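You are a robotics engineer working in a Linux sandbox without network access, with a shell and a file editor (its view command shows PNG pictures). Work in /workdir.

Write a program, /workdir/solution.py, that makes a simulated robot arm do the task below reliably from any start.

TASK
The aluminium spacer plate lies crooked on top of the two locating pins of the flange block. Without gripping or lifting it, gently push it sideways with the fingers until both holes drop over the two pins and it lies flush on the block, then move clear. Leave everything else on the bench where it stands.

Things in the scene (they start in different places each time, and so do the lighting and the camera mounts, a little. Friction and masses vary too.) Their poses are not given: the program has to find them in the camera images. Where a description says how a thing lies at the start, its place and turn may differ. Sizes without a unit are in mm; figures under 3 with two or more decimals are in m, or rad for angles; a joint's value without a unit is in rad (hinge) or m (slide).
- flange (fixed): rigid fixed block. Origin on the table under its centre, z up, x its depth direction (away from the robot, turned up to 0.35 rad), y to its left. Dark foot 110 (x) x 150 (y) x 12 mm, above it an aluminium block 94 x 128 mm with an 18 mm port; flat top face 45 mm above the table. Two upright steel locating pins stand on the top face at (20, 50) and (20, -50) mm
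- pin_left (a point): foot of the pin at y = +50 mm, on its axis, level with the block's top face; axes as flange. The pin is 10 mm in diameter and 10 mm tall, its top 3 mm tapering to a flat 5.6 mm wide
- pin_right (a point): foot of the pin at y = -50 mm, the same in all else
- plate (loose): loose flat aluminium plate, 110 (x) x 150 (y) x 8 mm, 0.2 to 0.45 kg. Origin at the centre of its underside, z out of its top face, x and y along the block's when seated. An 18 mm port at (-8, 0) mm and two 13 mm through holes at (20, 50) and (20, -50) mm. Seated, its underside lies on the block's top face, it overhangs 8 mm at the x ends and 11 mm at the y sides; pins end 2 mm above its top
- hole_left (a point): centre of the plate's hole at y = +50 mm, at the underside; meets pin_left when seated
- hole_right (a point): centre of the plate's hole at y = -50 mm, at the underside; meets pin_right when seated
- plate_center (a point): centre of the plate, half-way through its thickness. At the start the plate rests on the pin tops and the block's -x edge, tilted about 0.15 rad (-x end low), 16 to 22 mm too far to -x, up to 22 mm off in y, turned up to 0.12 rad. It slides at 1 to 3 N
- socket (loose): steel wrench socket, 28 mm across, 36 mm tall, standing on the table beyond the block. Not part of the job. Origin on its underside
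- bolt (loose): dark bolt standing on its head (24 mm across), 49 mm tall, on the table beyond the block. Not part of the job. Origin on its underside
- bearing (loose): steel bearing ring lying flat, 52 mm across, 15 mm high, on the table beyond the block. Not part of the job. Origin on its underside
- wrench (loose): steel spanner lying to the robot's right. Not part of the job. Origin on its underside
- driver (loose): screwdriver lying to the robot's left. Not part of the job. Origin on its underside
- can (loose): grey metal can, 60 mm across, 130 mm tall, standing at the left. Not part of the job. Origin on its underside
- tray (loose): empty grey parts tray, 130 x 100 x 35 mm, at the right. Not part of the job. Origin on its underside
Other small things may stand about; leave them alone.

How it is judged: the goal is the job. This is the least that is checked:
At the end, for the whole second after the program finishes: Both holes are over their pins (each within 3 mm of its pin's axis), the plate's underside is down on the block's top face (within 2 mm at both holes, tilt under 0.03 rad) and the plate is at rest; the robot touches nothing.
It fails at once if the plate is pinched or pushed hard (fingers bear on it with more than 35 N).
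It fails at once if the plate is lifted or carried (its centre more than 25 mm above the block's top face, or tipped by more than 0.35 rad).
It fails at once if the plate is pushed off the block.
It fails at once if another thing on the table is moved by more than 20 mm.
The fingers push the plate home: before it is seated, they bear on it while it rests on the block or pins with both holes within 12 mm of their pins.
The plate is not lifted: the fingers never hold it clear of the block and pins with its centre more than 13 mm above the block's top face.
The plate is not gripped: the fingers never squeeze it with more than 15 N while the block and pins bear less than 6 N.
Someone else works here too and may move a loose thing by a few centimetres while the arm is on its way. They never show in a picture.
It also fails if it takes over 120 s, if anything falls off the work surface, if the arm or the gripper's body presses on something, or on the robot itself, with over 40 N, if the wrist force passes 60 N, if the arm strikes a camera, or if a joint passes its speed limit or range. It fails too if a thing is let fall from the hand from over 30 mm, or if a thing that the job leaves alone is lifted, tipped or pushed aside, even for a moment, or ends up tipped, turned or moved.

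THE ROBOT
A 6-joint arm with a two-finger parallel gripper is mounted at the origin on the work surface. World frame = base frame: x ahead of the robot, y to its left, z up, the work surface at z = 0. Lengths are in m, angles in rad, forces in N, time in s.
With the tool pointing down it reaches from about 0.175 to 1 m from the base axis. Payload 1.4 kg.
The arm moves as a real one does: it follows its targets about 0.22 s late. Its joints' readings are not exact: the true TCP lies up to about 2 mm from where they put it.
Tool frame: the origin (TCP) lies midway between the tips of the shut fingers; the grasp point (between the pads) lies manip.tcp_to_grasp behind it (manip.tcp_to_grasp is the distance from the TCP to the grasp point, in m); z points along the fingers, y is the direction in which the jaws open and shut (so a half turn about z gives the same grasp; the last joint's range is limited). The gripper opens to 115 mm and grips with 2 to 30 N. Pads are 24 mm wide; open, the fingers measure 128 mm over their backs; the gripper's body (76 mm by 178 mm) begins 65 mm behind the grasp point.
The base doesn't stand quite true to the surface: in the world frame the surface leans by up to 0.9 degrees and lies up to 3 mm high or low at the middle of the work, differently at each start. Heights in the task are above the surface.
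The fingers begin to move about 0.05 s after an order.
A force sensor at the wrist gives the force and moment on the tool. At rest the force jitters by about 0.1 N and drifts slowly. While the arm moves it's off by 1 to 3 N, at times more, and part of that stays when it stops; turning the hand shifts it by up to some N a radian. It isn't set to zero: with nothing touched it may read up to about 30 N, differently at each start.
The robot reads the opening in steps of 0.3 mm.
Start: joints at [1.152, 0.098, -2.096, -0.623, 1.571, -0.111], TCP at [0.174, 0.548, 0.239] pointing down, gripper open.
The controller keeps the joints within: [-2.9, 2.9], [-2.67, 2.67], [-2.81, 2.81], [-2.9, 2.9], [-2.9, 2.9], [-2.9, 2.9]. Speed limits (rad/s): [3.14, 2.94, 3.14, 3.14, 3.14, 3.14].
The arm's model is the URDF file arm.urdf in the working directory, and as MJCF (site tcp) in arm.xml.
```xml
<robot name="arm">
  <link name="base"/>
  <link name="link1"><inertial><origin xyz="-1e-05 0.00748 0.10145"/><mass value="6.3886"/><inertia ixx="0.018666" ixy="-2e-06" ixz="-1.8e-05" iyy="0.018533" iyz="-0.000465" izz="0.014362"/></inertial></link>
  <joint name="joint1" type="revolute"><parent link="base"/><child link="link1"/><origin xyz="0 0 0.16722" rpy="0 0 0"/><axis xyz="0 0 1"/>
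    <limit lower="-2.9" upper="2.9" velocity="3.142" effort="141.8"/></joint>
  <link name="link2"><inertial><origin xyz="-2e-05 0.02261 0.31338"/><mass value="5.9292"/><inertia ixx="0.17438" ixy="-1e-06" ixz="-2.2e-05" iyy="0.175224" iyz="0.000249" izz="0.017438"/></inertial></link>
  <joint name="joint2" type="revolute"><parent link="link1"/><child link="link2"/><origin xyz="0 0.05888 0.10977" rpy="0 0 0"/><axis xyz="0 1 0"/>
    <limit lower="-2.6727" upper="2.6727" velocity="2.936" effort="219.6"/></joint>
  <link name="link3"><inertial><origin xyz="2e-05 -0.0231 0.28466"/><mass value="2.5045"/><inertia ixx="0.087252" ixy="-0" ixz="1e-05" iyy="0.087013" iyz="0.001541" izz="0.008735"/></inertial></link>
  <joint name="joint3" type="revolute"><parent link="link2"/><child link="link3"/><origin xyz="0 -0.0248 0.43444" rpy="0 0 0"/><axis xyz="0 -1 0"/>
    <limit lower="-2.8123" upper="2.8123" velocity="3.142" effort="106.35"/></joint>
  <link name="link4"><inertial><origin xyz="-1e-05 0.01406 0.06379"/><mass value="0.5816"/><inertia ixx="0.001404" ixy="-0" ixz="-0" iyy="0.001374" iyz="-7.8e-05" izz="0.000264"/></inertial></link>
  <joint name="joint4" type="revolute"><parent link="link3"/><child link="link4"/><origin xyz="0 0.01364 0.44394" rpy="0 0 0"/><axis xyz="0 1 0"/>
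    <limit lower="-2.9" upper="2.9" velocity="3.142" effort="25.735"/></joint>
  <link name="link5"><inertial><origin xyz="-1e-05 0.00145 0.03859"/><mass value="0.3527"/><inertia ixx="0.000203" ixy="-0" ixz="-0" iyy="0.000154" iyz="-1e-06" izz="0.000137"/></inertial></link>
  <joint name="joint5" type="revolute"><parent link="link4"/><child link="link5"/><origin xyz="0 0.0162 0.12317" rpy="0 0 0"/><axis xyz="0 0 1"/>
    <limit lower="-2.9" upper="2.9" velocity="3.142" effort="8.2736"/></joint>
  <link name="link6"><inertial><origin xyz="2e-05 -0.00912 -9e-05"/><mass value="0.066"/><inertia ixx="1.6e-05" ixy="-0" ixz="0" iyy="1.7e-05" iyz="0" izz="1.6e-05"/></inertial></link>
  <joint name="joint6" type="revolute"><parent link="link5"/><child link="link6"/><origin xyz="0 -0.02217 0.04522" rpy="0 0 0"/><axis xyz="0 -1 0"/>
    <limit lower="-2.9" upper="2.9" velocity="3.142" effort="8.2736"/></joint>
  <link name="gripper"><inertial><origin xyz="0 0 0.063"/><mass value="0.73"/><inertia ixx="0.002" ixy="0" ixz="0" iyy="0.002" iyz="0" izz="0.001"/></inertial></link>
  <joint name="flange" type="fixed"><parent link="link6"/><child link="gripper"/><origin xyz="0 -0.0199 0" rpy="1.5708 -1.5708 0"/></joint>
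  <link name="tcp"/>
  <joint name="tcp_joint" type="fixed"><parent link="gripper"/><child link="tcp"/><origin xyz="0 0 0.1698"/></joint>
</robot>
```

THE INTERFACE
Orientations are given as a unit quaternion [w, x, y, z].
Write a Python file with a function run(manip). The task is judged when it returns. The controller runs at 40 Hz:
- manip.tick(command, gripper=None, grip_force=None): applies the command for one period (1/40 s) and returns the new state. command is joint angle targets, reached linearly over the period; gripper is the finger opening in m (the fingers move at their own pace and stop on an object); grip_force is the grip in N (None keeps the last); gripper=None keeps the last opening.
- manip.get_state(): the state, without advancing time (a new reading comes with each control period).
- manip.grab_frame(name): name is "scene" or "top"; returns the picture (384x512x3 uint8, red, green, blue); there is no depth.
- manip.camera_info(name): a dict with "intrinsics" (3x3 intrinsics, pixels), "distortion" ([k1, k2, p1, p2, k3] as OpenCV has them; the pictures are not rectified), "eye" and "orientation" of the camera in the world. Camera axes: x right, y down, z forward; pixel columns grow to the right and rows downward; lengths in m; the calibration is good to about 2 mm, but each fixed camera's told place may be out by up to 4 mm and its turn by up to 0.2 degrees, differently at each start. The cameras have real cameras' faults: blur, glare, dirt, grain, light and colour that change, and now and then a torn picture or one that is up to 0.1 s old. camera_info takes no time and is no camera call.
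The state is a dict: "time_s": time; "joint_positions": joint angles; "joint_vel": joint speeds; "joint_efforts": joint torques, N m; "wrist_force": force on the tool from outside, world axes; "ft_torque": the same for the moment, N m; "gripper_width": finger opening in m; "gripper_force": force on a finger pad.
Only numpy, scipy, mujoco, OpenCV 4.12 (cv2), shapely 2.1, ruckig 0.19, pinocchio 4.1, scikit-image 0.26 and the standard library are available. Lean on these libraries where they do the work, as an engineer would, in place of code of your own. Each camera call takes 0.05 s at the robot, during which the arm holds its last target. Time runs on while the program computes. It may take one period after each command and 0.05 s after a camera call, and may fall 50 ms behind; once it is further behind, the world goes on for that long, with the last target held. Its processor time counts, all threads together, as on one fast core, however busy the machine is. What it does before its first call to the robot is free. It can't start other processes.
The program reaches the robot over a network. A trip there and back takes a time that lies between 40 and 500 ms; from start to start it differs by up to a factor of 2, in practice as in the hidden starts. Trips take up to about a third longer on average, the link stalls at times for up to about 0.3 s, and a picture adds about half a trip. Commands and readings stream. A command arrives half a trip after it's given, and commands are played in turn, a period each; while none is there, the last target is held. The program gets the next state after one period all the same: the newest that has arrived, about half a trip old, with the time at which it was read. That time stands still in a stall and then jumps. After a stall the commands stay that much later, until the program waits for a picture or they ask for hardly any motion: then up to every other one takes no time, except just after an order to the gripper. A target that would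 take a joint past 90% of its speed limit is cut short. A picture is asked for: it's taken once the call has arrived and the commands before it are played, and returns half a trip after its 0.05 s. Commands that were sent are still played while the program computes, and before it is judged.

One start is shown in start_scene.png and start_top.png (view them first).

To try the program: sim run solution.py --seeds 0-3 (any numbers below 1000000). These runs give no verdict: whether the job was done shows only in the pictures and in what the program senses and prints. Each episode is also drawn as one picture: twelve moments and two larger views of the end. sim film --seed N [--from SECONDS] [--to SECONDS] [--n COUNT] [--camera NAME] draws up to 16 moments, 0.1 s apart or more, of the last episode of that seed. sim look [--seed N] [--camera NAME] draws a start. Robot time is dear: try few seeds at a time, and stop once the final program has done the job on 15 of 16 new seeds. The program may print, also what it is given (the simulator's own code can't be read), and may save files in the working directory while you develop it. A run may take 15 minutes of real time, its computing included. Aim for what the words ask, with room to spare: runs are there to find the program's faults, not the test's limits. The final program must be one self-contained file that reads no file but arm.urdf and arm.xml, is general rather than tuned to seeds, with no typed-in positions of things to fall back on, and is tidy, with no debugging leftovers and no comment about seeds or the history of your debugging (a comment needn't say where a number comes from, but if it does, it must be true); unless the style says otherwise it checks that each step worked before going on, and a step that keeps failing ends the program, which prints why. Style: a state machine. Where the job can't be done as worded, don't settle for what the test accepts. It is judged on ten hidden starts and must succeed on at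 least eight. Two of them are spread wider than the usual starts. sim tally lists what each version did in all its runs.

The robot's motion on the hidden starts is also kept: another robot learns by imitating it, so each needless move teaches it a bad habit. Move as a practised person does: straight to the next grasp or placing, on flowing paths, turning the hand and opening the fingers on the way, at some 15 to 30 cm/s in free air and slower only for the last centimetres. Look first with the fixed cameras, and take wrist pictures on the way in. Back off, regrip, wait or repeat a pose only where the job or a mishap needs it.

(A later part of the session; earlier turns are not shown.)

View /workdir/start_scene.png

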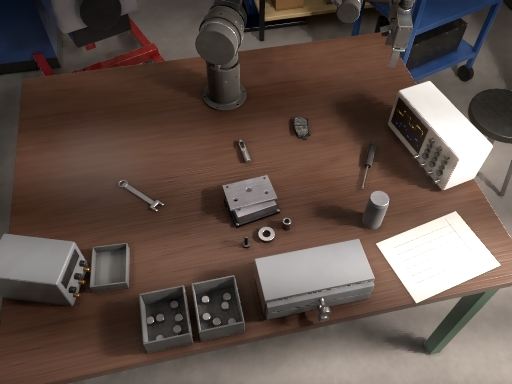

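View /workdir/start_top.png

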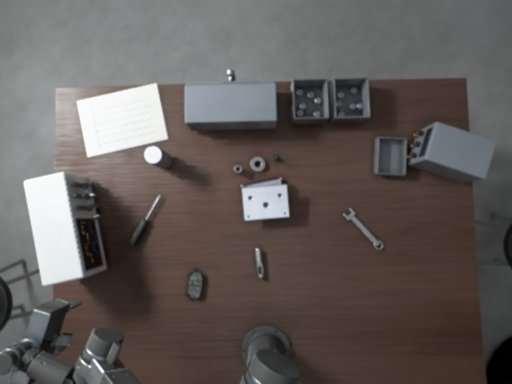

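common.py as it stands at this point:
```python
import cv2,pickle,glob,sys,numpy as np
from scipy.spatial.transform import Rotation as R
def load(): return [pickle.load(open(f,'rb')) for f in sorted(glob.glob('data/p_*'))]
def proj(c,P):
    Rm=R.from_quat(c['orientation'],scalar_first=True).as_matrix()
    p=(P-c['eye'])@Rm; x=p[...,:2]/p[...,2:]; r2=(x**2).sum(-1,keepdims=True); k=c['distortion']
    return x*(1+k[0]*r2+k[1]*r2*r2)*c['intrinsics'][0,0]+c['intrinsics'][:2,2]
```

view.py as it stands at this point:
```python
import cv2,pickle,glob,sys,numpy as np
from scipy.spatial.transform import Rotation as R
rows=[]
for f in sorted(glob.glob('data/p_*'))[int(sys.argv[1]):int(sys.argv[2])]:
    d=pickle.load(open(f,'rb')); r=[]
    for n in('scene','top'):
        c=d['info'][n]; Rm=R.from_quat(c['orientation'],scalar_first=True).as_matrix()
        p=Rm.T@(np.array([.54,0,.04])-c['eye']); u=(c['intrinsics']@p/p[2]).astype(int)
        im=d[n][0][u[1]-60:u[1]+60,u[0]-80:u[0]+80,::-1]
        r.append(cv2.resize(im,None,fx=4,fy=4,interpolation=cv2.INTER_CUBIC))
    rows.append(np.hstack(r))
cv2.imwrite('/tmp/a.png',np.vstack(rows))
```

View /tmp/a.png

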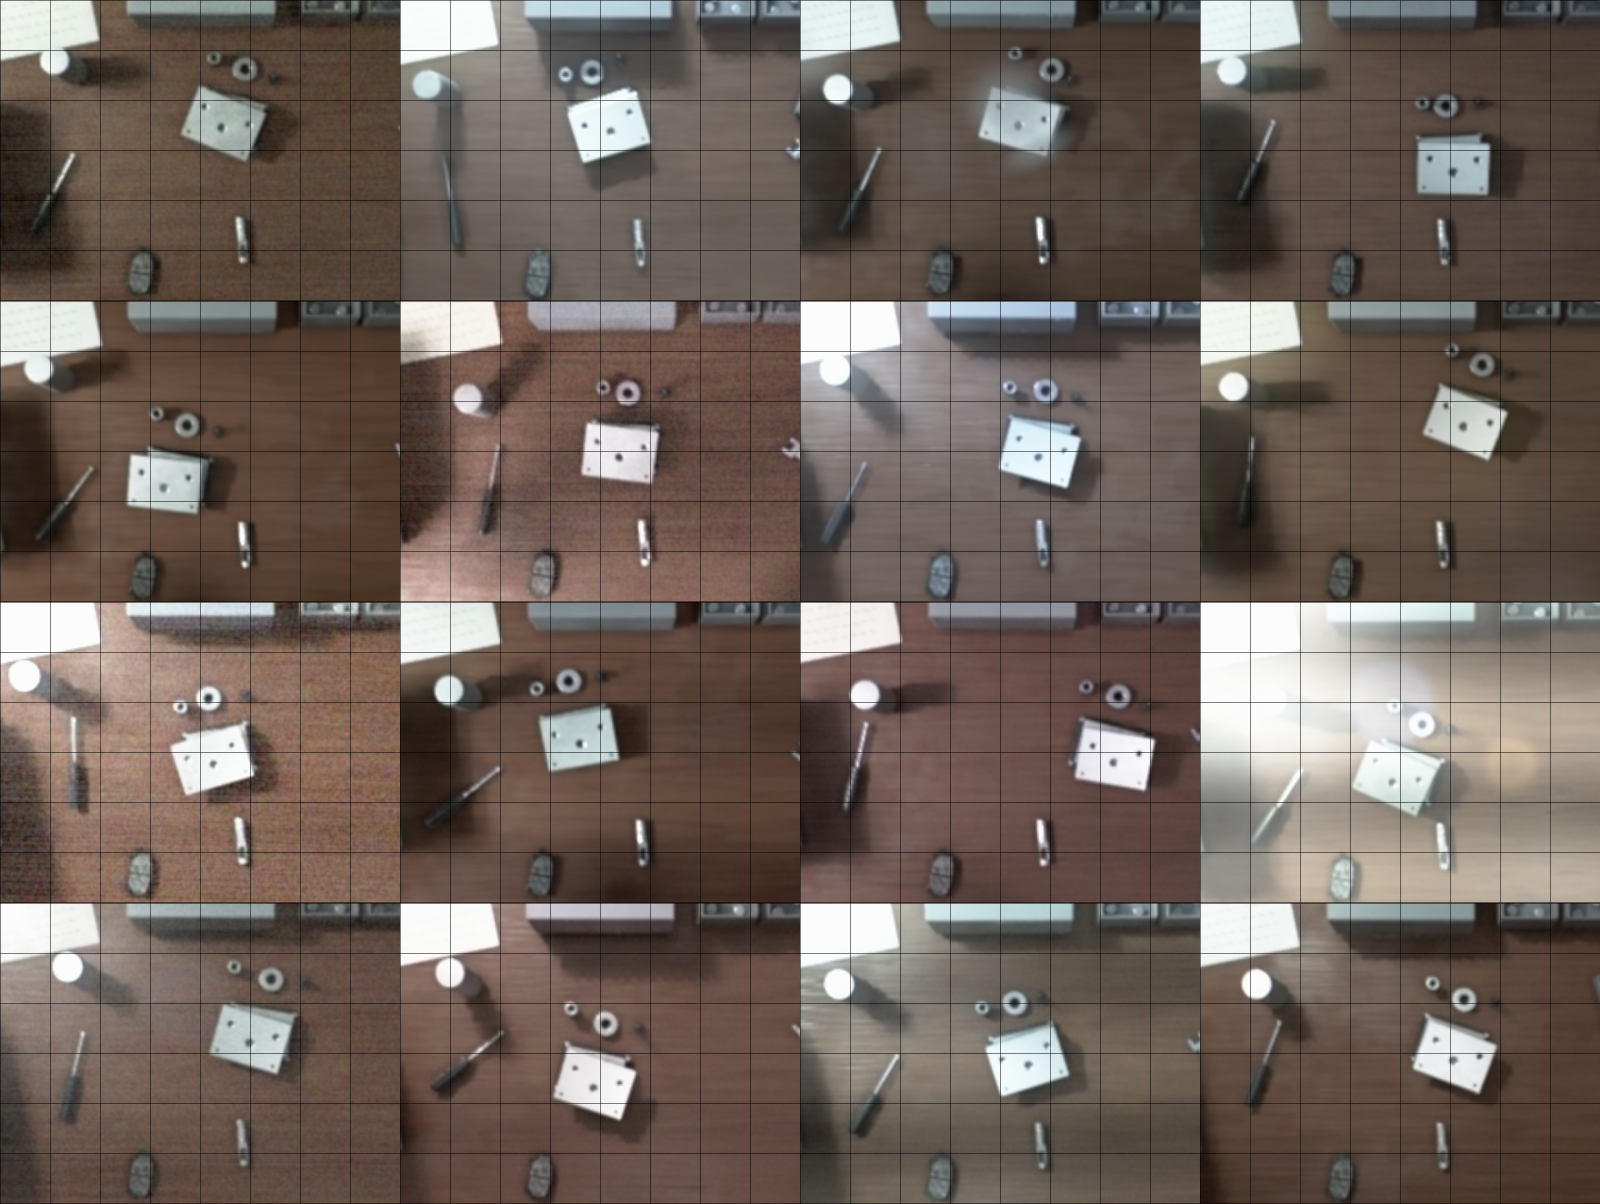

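```bash
cd /workdir; cat > vis.py <<'E'
import cv2
import numpy as np
from scipy.spatial.transform import Rotation

cv2.setNumThreads(1)

# Parts, in m.
FOOT = (0.055, 0.075, 0.012)          # half depth, half width, top
BLOCK = (0.047, 0.064, 0.045)
PLATE = (0.055, 0.075, 0.008)
HOLES = ((0.020, 0.050, 0.0065), (0.020, -0.050, 0.0065), (-0.008, 0.0, 0.009))
DOT = [-0.044, 0.062, 0.0035]
SCREW = [0.050, 0.070, 0.015, 0.0045]
SLOPE = np.arctan2(0.010, BLOCK[0] + 0.020 - 0.0028)


def rot2(a):
    return np.array([[np.cos(a), -np.sin(a)], [np.sin(a), np.cos(a)]])


def frame(x, y, yaw, z=0.0):
    T = np.eye(4)
    T[:2, :2] = rot2(yaw)
    T[:3, 3] = x, y, z
    return T


def apply(T, points):
    return np.asarray(points, float) @ T[:3, :3].T + T[:3, 3]


def plate_frame(plate):
    """Plate in the block's frame, from (x, y, yaw, pitch, roll); it rests on the block's rim."""
    x, y, yaw, pitch, roll = plate
    a, b = np.tan(pitch), np.tan(roll)
    T = frame(x, y, yaw, BLOCK[2] + a * (x + BLOCK[0]) + b * y + abs(b) * BLOCK[1])
    T[:3, :3] = Rotation.from_rotvec([roll, -pitch, 0]).as_matrix() @ T[:3, :3]
    return T


class Camera:
    def __init__(self, info):
        self.K = np.asarray(info["intrinsics"], float)
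        self.k1, self.k2 = info["distortion"][:2]
        self.eye = np.asarray(info["eye"], float)
        self.R = Rotation.from_quat(np.roll(info["orientation"], -1)).as_matrix()

    def project(self, points):
        p = (points - self.eye) @ self.R
        x = p[..., :2] / p[..., 2:]
        r2 = (x * x).sum(-1, keepdims=True)
        return x * (1 + r2 * (self.k1 + self.k2 * r2)) * self.K.diagonal()[:2] + self.K[:2, 2]

    def sample(self, image, points):
        pixels = self.project(points).astype(np.float32)
        return cv2.remap(image, pixels, None, cv2.INTER_LINEAR, borderMode=cv2.BORDER_REPLICATE)


def blur(image, sigma):
    return cv2.GaussianBlur(image, (0, 0), sigma)


def rectangle(hx, hy, z):
    return np.array([[hx, hy, z], [-hx, hy, z], [-hx, -hy, z], [hx, -hy, z]])


def find_plate(cam, image):
    """Rough places (x, y, yaw) of the plate in the top picture, best first."""
    step, half = 0.003, 36
    xs, ys = np.arange(0.15, 0.90, step), np.arange(-0.45, 0.45, step)
    X, Y = np.meshgrid(xs, ys, indexing="ij")
    view = cam.sample(image[..., 2].astype(np.float32), np.dstack([X, Y, np.full_like(X, 0.057)]))
    view = np.log(view + 20)
    view = blur(view, 0.7) - blur(view, 4)
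    grid = np.dstack(np.meshgrid(*[np.arange(-half, half + 1) * step] * 2, indexing="ij"))
    yaws = np.arange(-0.8, 0.81, 0.05)
    scores = []
    for yaw in yaws:
        p = grid @ rot2(yaw)
        depth = (np.array(PLATE[:2]) - np.abs(p)).min(-1)
        for x, y, r in HOLES:
            depth = np.minimum(depth, np.hypot(p[..., 0] - x, p[..., 1] - y) - r)
        shape = np.clip(depth / step + 0.5, 0, 1).astype(np.float32)
        scores.append(cv2.matchTemplate(view, blur(shape, 1.0) - blur(shape, 4), cv2.TM_CCOEFF_NORMED))
    scores = np.array(scores)
    k, i, j = np.unravel_index(scores.argmax(), scores.shape)
    return np.array([xs[i + half], ys[j + half], yaws[k]]), scores.max()


class View:
    """A window of one picture, and a drawing of the parts to compare it with."""
    SUB = 2

    def __init__(self, cam, image, block, plate, sharpness, hidden=()):
        self.cam, self.sharpness = cam, sharpness
        T = frame(*block)
        corners = np.vstack([apply(T, rectangle(*FOOT[:2], 0)),
                             apply(T @ plate_frame(plate), rectangle(*PLATE))])
        pixels = cam.project(corners)
        self.lo = np.maximum(pixels.min(0).astype(int) - 8, 0)
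        hi = np.minimum(pixels.max(0).astype(int) + 9, image.shape[1::-1])
        self.size = tuple(int(n) for n in hi - self.lo)
        rgb = image[self.lo[1]:hi[1], self.lo[0]:hi[0]].astype(np.float32)
        self.rgb = rgb
        self.data = self.detail(rgb @ np.float32([[0.3, 1], [0.5, 0], [0.2, -1]]))
        self.u, self.v = (((np.arange(n * self.SUB) + 0.5) / self.SUB - 0.5 + o).astype(np.float32)
                          for n, o in zip(self.size, self.lo))
        mask = np.zeros(self.size[::-1], np.uint8)
        cv2.fillConvexPoly(mask, cv2.convexHull(np.int32(pixels - self.lo + 0.5)), 1)
        mask = cv2.dilate(mask, cv2.getStructuringElement(cv2.MORPH_ELLIPSE, (9, 9)))
        for solid in hidden:
            cv2.fillConvexPoly(mask, cv2.convexHull(np.int32(cam.project(solid) - self.lo + 0.5)), 0)
        self.mask = mask.ravel() > 0
        self.target = self.data.reshape(-1, 2)[self.mask]

    @staticmethod
    def detail(image):
        return image - blur(image, 2.5)

    def window(self, lo, hi):
        a = np.maximum((lo - 1 - self.lo) * self.SUB, 0).astype(int)
        b = np.maximum((hi + 2 - self.lo) * self.SUB, 0).astype(int)
        return np.s_[a[1]:b[1], a[0]:b[0]], self.u[None, a[0]:b[0]], self.v[a[1]:b[1], None]

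    def polygon(self, points):
        p = self.cam.project(points)
        where, u, v = self.window(p.min(0), p.max(0))
        e = np.roll(p, -1, 0) - p
        n = (e[:, ::-1] * [1, -1] / np.hypot(*e.T)[:, None] * self.SUB).astype(np.float32)
        p = p.astype(np.float32)
        depth = np.min([(u - a[0]) * m[0] + (v - a[1]) * m[1] for a, m in zip(p, n)], 0)
        return where, np.clip(depth + 0.5, 0, 1)

    def disc(self, T, centre, r):
        c, a, b = self.cam.project(apply(T, np.add(centre, [[0, 0, 0], [r, 0, 0], [0, r, 0]])))
        A = np.array([a - c, b - c]).T
        reach = np.hypot(*A.T)
        where, u, v = self.window(c - reach, c + reach)
        M = np.linalg.inv(A)
        s, t = (m[0] * (u - c[0]) + m[1] * (v - c[1]) for m in M)
        return where, np.clip((1 - np.hypot(s, t)) * reach.mean() * self.SUB + 0.5, 0, 1)

    def box(self, T, hx, hy, z0, z1):
        top, base = apply(T, rectangle(hx, hy, z1)), apply(T, rectangle(hx, hy, z0))
        sides = [self.polygon(np.array([top[i], top[i - 1], base[i - 1], base[i]])) for i in range(4)]
        return sides + [self.polygon(top)]

    def block_parts(self, block):
        T = frame(*block)
        screws = [[self.disc(T, (x, y, SCREW[2]), SCREW[3])] for x, y, _ in rectangle(*SCREW[:3])]
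        return [self.box(T, *FOOT[:2], 0, FOOT[2]), *screws, self.box(T, *BLOCK[:2], FOOT[2], BLOCK[2])]

    def plate_parts(self, block, plate):
        T = frame(*block) @ plate_frame(plate)
        marks = HOLES + ((DOT[0], DOT[1], DOT[2]), (DOT[0], -DOT[1], DOT[2]))
        return [self.box(T, *PLATE[:2], 0, PLATE[2]), *([self.disc(T, (x, y, PLATE[2]), r)] for x, y, r in marks)]

    def paint(self, parts, colours):
        """Parts from back to front, each a list of faces; one row of colours for each face."""
        canvas = np.zeros((len(self.v), len(self.u), colours.shape[1]), np.float32)
        rows = iter(colours)
        for faces in parts:
            cover = np.zeros(canvas.shape[:2], np.float32)
            for where, alpha in faces:
                cover[where] += alpha
            canvas *= np.clip(1 - cover, 0, 1)[..., None]
            for where, alpha in faces:
                canvas[where] += alpha[..., None] * next(rows)
        return self.soften(canvas)

    def soften(self, canvas):
        small = cv2.resize(blur(canvas, self.sharpness * self.SUB), self.size, interpolation=cv2.INTER_AREA)
        return self.detail(small).reshape(len(self.mask), -1)[self.mask]

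    def faces(self, parts):
        """Each face's share of each pixel, one column per face."""
        clear = np.ones((len(self.v), len(self.u)), np.float32)
        columns = []
        for faces in parts[::-1]:
            cover = np.zeros_like(clear)
            for where, alpha in faces[::-1]:
                canvas = np.zeros_like(clear)
                canvas[where] = alpha * clear[where]
                cover[where] += alpha
                columns.append(self.soften(canvas) if canvas.any() else np.zeros((len(self.target), 1), np.float32))
            clear *= np.clip(1 - cover, 0, 1)
        return np.hstack(columns[::-1])

    def parts(self, pose):
        return self.block_parts(pose[:3]) + self.plate_parts(pose[:3], pose[3:])

    def fit(self, pose, free, rounds=8):
        pose = np.array(pose, float)
        steps = np.array([3e-4, 3e-4, 5e-3, 3e-4, 3e-4, 5e-3, 1e-2, 1e-2])
        weight = np.ones(len(self.target), np.float32)
        for _ in range(rounds):
            parts = self.parts(pose)
            A = self.faces(parts)
            for _ in range(2):
                Aw = A * weight[:, None]
                G = np.linalg.inv(A.T @ Aw + 1e-2 * np.eye(A.shape[1]))
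                colours = (G @ (Aw.T @ self.target)).astype(np.float32)
                residual = self.target - A @ colours
                noise = 1.48 * np.median(np.abs(residual), 0) + 0.3
                weight = 1 / (1 + ((residual / noise) ** 2).sum(1) / 9)
            if not len(free): break
            drawn = self.paint(parts, colours)
            J = np.stack([self.paint(self.parts(pose + steps * (np.arange(8) == k)), colours) - drawn for k in free], -1)
            J = J.reshape(len(A), -1)
            J = ((J - A @ (G @ (Aw.T @ J))).reshape(len(A), 2, -1) / noise[:, None]).reshape(-1, len(free))
            Jw = J * np.repeat(weight, 2)[:, None]
            move = np.linalg.solve(J.T @ Jw + 1e-3 * np.eye(len(free)), Jw.T @ (residual / noise).ravel())
            pose[free] += np.clip(1.3 * move, -10, 10) * steps[free]
            if np.abs(move).max() < 0.15:
                break
        self.res, self.noise = residual, noise
        return pose, 1 - np.abs(residual[:, 0]).sum() / np.abs(self.target[:, 0]).sum()
E
cat > t1.py <<'E'
from common import *
from vis import *
import time
np.set_printoptions(precision=4,suppress=True,linewidth=150)
out=[];ims=[]
for d in load():
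    top,sc=Camera(d['info']['top']),Camera(d['info']['scene'])
    t=time.time(); p,s=find_plate(top,d['top'][0]); t1=time.time()-t
    rel=np.array([-.019,0,0,SLOPE,0]); b=np.r_[p[:2]-rot2(p[2])@rel[:2],p[2]]
    v=View(top,d['top'][0],b,rel,.9); t=time.time(); q,m=v.fit(np.r_[b,rel],[0,1,2]); print(p,s,t1,q[:3],m,time.time()-t)
    out.append(q)
    X,Y=np.meshgrid(np.arange(.11,-.11,-.0005),np.arange(.11,-.11,-.0005),indexing='ij')
    im=sc.sample(np.mean(d['scene'],0).astype('u1'),apply(frame(*q[:3]),np.dstack([X,Y,0*X+.015])))
    ims.append(cv2.convertScaleAbs(im[...,::-1],alpha=1.5))
cv2.imwrite('/tmp/a.png',np.vstack([np.hstack(ims[i:i+4]) for i in range(0,16,4)]))
E
OPENBLAS_NUM_THREADS=1 python t1.py
```

View /tmp/a.png

```text
[ 0.561  0.057 -0.4  ] 0.74227524 0.06392788887023926 [ 0.5787  0.051  -0.3906] 0.6341266 0.07084393501281738
[0.552 0.087 0.3  ] 0.589993 0.049411773681640625 [0.57   0.0924 0.2991] 0.70034385 0.034020423889160156
[ 0.564  0.066 -0.25 ] 0.63212824 0.04828286170959473 [ 0.5835  0.0626 -0.281 ] 0.5646782 0.06624698638916016
[ 0.465 -0.006 -0.05 ] 0.7610798 0.0543370246887207 [ 0.4857 -0.0065 -0.0195] 0.68507576 0.061273813247680664
[ 0.435  0.186 -0.1  ] 0.66857374 0.053864240646362305 [ 0.4552  0.1834 -0.1159] 0.65495765 0.0477597713470459
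[ 0.498  0.066 -0.1  ] 0.7903213 0.054308176040649414 [ 0.5155  0.0651 -0.1201] 0.6930593 0.0820474624633789
[ 0.498  0.021 -0.25 ] 0.7178403 0.05134129524230957 [ 0.5173  0.0178 -0.2659] 0.60040534 0.07743358612060547
[ 0.564 -0.03  -0.4  ] 0.8216003 0.049402713775634766 [ 0.5827 -0.038  -0.3763] 0.7536994 0.0344851016998291
[0.486 0.078 0.3  ] 0.62665284 0.049625396728515625 [0.5034 0.0859 0.2828] 0.45266014 0.1378927230834961
[0.528 0.15  0.15 ] 0.7420314 0.04783940315246582 [0.5473 0.1549 0.1715] 0.7407632 0.0906071662902832
[ 0.486 -0.138 -0.15 ] 0.69292295 0.049137115478515625 [ 0.506  -0.1409 -0.1724] 0.64971113 0.06222844123840332
[ 0.447  0.12  -0.4  ] 0.5800422 0.04933047294616699 [ 0.467   0.1134 -0.4133] 0.5441067 0.05116844177246094
[ 0.531  0.    -0.3  ] 0.7212677 0.046689510345458984 [ 0.5506 -0.0057 -0.2845] 0.59192646 0.050098419189453125
[ 0.438  0.117 -0.35 ] 0.7154736 0.0482478141784668 [ 0.4565  0.1123 -0.3196] 0.64359784 0.08453989028930664
[0.486 0.048 0.3  ] 0.7474949 0.04755377769470215 [0.504  0.0539 0.3017] 0.6462306 0.046584367752075195
[ 0.495 -0.009 -0.35 ] 0.7419566 0.04653167724609375 [ 0.5151 -0.0157 -0.3563] 0.646248 0.07058596611022949
```

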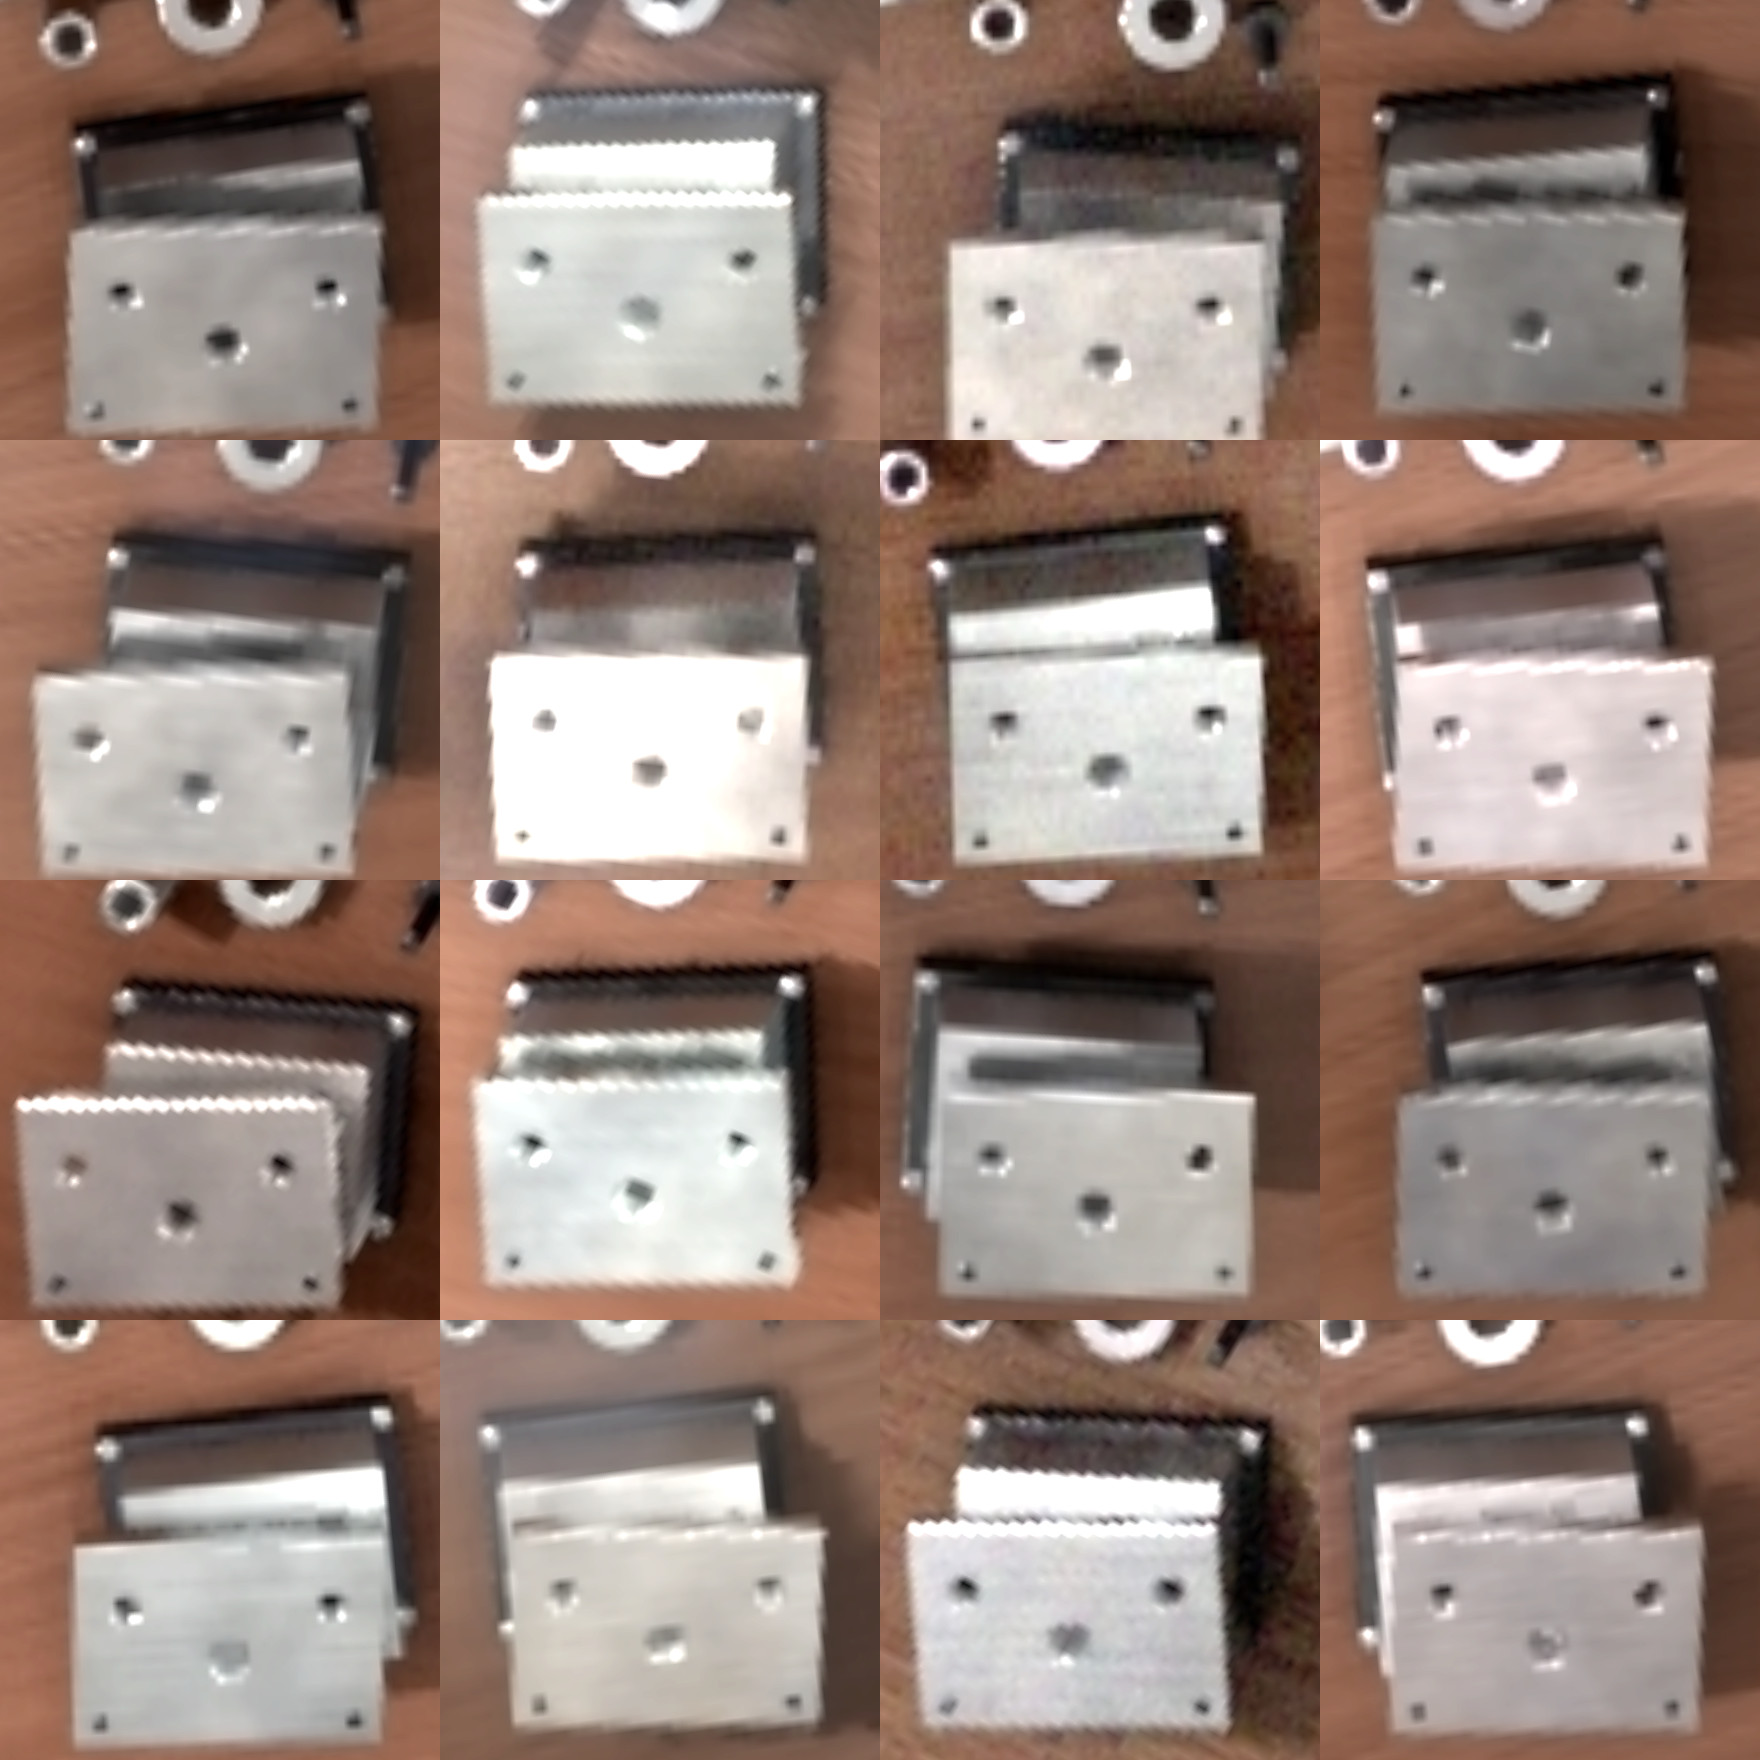

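```bash
cd /workdir; cat >> vis.py <<'E'


def spot_probes(centre, radius):
    """Pairs of points: a spot's centre and a point on a ring around it."""
    angles = np.arange(8) * np.pi / 4
    ring = np.add(centre, radius * np.c_[np.cos(angles), np.sin(angles), 0 * angles])
    return np.stack([np.broadcast_to(centre, ring.shape), ring], 1)


def edge_probes(a, b, across, count):
    """Pairs of points on either side of the edge from a to b."""
    line = np.linspace(a, b, count)
    return np.stack([line + across, line - across], 1)


def search(cam, channel, T, probes, reach, turn):
    """The shift and turn (x, y, yaw) of frame T at which the first point of each probe is the brighter."""
    level = np.log(blur(channel.astype(np.float32), 0.7) + 15)
    step = 0.002
    n = int(reach / step)
    m = n + int(0.11 / step)
    X, Y = np.meshgrid(*[np.arange(-m, m + 1) * step] * 2, indexing="ij")
    planes = {z: cam.sample(level, apply(T, np.dstack([X, Y, np.full_like(X, z)]))) for z in set(probes[:, 0, 2])}
    yaws = np.arange(-turn, turn + 0.01, 0.03)
    scores = np.zeros((len(yaws), 2 * n + 1, 2 * n + 1), np.float32)
    for score, yaw in zip(scores, yaws):
        cells = np.rint(probes[..., :2] @ rot2(yaw).T / step).astype(int) + m - n
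        for pair, z in zip(cells, probes[:, 0, 2]):
            a, b = (planes[z][i:i + 2 * n + 1, j:j + 2 * n + 1] for i, j in pair)
            score += np.tanh((a - b) / 0.4)
    k, i, j = np.unravel_index(scores.argmax(), scores.shape)
    return np.array([(i - n) * step, (j - n) * step, yaws[k]]), scores.max() / len(probes)


def plate_probes():
    hx, hy, z = PLATE
    return np.vstack([edge_probes((-hx, -hy, z), (-hx, hy, z), [0.004, 0, 0], 16),
                      edge_probes((-hx, hy, z), (hx, hy, z), [0, -0.004, 0], 12),
                      edge_probes((-hx, -hy, z), (hx, -hy, z), [0, 0.004, 0], 12),
                      *(spot_probes((x, y, z), r + 0.005)[:, ::-1] for x, y, r in HOLES),
                      *(spot_probes((DOT[0], y, z), 0.007)[:, ::-1] for y in (DOT[1], -DOT[1]))])


def foot_probes():
    hx, hy, _ = FOOT
    return np.vstack([edge_probes((hx, -hy, 0), (hx, hy, 0), [0.004, 0, 0], 16),
                      *(spot_probes((SCREW[0], y, SCREW[2]), 0.008) for y in (SCREW[1], -SCREW[1]))])


def relative(block, world):
    return np.r_[(world[:2] - block[:2]) @ rot2(block[2]), world[2] - block[2]]


def compose(block, local):
    return np.r_[block[:2] + rot2(block[2]) @ local[:2], block[2] + local[2]]


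def survey(top, sc, imt, ims):
    rough, s0 = find_plate(top, imt)
    rel = np.array([-0.019, 0, 0, SLOPE, 0])
    b0 = compose(rough, -rel[:3])
    dp, s1 = search(sc, ims[..., 2], frame(*b0) @ plate_frame(rel), plate_probes(), 0.016, 0.06)
    plate = compose(rough, dp)
    db, s2 = search(sc, ims[..., 0], frame(*b0), foot_probes(), 0.04, 0.24)
    block = compose(b0, db)
    pose = np.r_[block, relative(block, plate), SLOPE, 0]
    v = View(sc, ims, pose[:3], pose[3:], 0.45)
    q, m = v.fit(pose, [0, 1, 2, 3, 4, 5], 12)
    return pose, q, m, (s0, s1, s2), v
E
sed -i 's/^SCREW = .*/SCREW = [0.049, 0.069, 0.015, 0.0045]/' vis.py
cat > t2.py <<'E'
from common import *
from vis import *
import time
np.set_printoptions(precision=1,suppress=True,linewidth=190)
ims=[];out=[]
for d in load():
    top,sc=Camera(d['info']['top']),Camera(d['info']['scene'])
    t=time.time(); p,q,m,s,v=survey(top,sc,d['top'][0],d['scene'][0]); t=time.time()-t
    q2=survey(top,sc,d['top'][1],d['scene'][1])[1]
    q3=v.fit(q,[3,4,5,6,7])[0]
    vt=View(top,d['top'][0],q[:3],q[3:],.9); qt,mt=vt.fit(q,[0,1,2],12);qt2,mt=vt.fit(qt,[0,1,2,3,4,5],12)
    print(q[:6]*1e3,'init',(p-q)[:6]*1e3,'rep',(q2-q)[3:6]*1e3,'top',(qt-q)[:3]*1e3,(qt2-q)[3:6]*1e3,q3[6:]*1e3,'%.2f %.2f'%(m,t),np.array(s)*10)
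    out.append(q)
    r=np.zeros(len(v.mask));r[v.mask]=v.res[:,0];r=r.reshape(v.size[::-1])
    a=np.zeros((75,150,3),'u1');h,w=min(75,r.shape[0]),min(75,r.shape[1])
    a[:h,:w]=v.rgb[:h,:w,::-1];a[:h,75:75+w]=np.clip(128+3*r[:h,:w,None],0,255)
    ims.append(cv2.resize(a,None,fx=4,fy=4,interpolation=0))
np.save('poses.npy',out)
cv2.imwrite('/tmp/a.png',np.vstack([np.hstack(ims[i:i+3]) for i in range(0,15,3)]))
E
OPENBLAS_NUM_THREADS=1 python t2.py
```

View /tmp/a.png

```text
[ 571.    47.2 -279.5  -18.1    9.8 -107. ] init [ 2.3  0.3 -0.5 -0.  -1.5 17. ] rep [0.  0.  0.1] top [ 4.7 -3.8 -3.4] [  0.9   4.4 -33.8] [190.1  32.7] 0.41 0.25 [7.4 7.3 8.7]
[577.5  90.7 314.9 -20.4  -3.2 -19.8] init [  2.1  -1.5  15.1  -0.6   1.9 -10.2] rep [ 0.1 -0.1 -1.2] top [-7.3  5.3  0.3] [-0.3  1.7 -2.2] [118.8   6.5] 0.45 0.16 [5.9 6.6 6.5]
[ 562.9   44.7 -332.1  -19.5   19.1   51.1] init [  1.    0.7  22.1  -0.7  -0.3 -21.1] rep [ 0.7 -0.3  4.8] top [14.4 -1.1 -4.8] [ 1.4 -1.8 21.2] [113.2   5.8] 0.39 0.21 [6.3 7.4 8.1]
[490.5  -1.9  63.8 -17.8  -3.2 -80.4] init [  1.9   2.6 -23.8  -1.9  -3.   20.4] rep [-0.2  0.1 -2.5] top [-5.6 -0.1 -3.4] [-3.5  1.8 -2.6] [114.2  20.9] 0.43 0.20 [7.6 7.5 8.6]
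[ 450.5  169.7 -182.   -21.5   16.6   72. ] init [ -0.2  -1.3  22.    1.4   0.3 -42. ] rep [-0.   0.  -0.3] top [ 3.5 -4.  -5.7] [0.9 0.2 3.7] [116.2  22.9] 0.39 0.17 [6.7 6.4 7.6]
[515.   60.1 -79.2 -15.8   6.3 -45.7] init [  1.5   0.1   9.2  -1.1  -1.8 -14.3] rep [ 0.2 -0.3  3.9] top [-3.2 -0.9  2.2] [  0.6   1.3 -21.7] [138.8  -1. ] 0.58 0.17 [7.9 7.7 7.9]
[ 521.6   21.8 -141.9  -20.3   -5.4 -104.7] init [  0.6   1.3 -18.1   0.7  -0.8  44.7] rep [-0.2 -0.1 -2.8] top [ -1.5   2.9 -16.7] [-1.7 -1.5 -4.7] [140.6  18.4] 0.52 0.17 [7.2 8.2 9. ]
[ 580.9  -29.2 -290.4  -19.7   -6.   -79.4] init [  1.9  -0.1  10.4  -0.2   0.3 -10.6] rep [ 0.  -0.   0.7] top [ 4.6 -1.7 -3. ] [ 3.2 -2.  11.9] [190.8 -16.4] 0.40 0.22 [8.2 7.1 7.9]
[501.7  68.1 193.6 -20.2  19.1  96.4] init [  0.8   0.4  16.4   1.5  -0.7 -36.4] rep [0.  0.  0.9] top [  6.   -1.3 -10.4] [ 0.9 -0.5  9.8] [170.2  -2.6] 0.34 0.23 [6.3 7.3 8.7]
[551.2 157.  198.7 -15.4  -5.  -28.8] init [  0.6   2.7 -18.7   0.2  -2.5  28.8] rep [-0.  -0.   0.5] top [-8.3  2.6  1. ] [-1.8  0.6 -2.1] [100.7  13.5] 0.46 0.27 [7.4 7.3 9. ]
[ 515.  -120.3 -243.5  -19.7  -17.6   77.4] init [  1.   -0.    3.5   0.2  -0.3 -17.4] rep [ 0.1  0.1 -1.2] top [-4.3 -5.2 -2.6] [ 0.9 -2.3  7.6] [104.   -8.3] 0.37 0.23 [6.9 6.8 7.5]
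[ 465.9   92.7 -325.5  -16.1   19.2  -69. ] init [  1.6   1.3 -14.5  -1.9  -2.1   9. ] rep [-0.2 -0.  -0.2] top [-4.7  4.9  6.6] [ -5.8  -1.8 -11. ] [99.9 50.6] 0.34 0.27 [5.8 6.6 8.8]
[ 548.4  -24.1 -168.3  -18.8   19.3  -89.6] init [  1.2  -0.4 -11.7  -2.1  -0.6  -0.4] rep [-0.1  0.  -0.2] top [ -0.3   2.  -16.7] [ -3.    0.  -25.9] [116.   40.2] 0.48 0.22 [7.2 6.5 8.8]
[ 467.8  120.6 -232.1  -18.8  -11.8  -87.8] init [  2.9   1.5 -27.9   0.4  -2.6  57.8] rep [ 0.1 -0.1  2.7] top [-8.2  3.5 -3.3] [-3.2 -3.4 -0.1] [160.6  -8.6] 0.53 0.19 [7.2 6.6 6.1]
[508.   50.7 252.1 -17.8   2.3  51.8] init [  1.2   0.3  17.9  -1.2  -0.8 -21.8] rep [ 0.1 -0.4  3.2] top [-4.  -0.1 -2.9] [-1.8 -1.9 11.6] [149.3   3.5] 0.40 0.19 [7.5 7.7 8.7]
[ 523.9   -0.3 -315.1  -16.8  -15.6  -36.4] init [ 1.4  1.5 -4.9  1.3  0.1 36.4] rep [ 0.  0. -1.] top [-5.6  0.5 -4.9] [-2.  -1.9 -2.1] [143.7   7.9] 0.52 0.32 [7.4 6.4 8.7]
```

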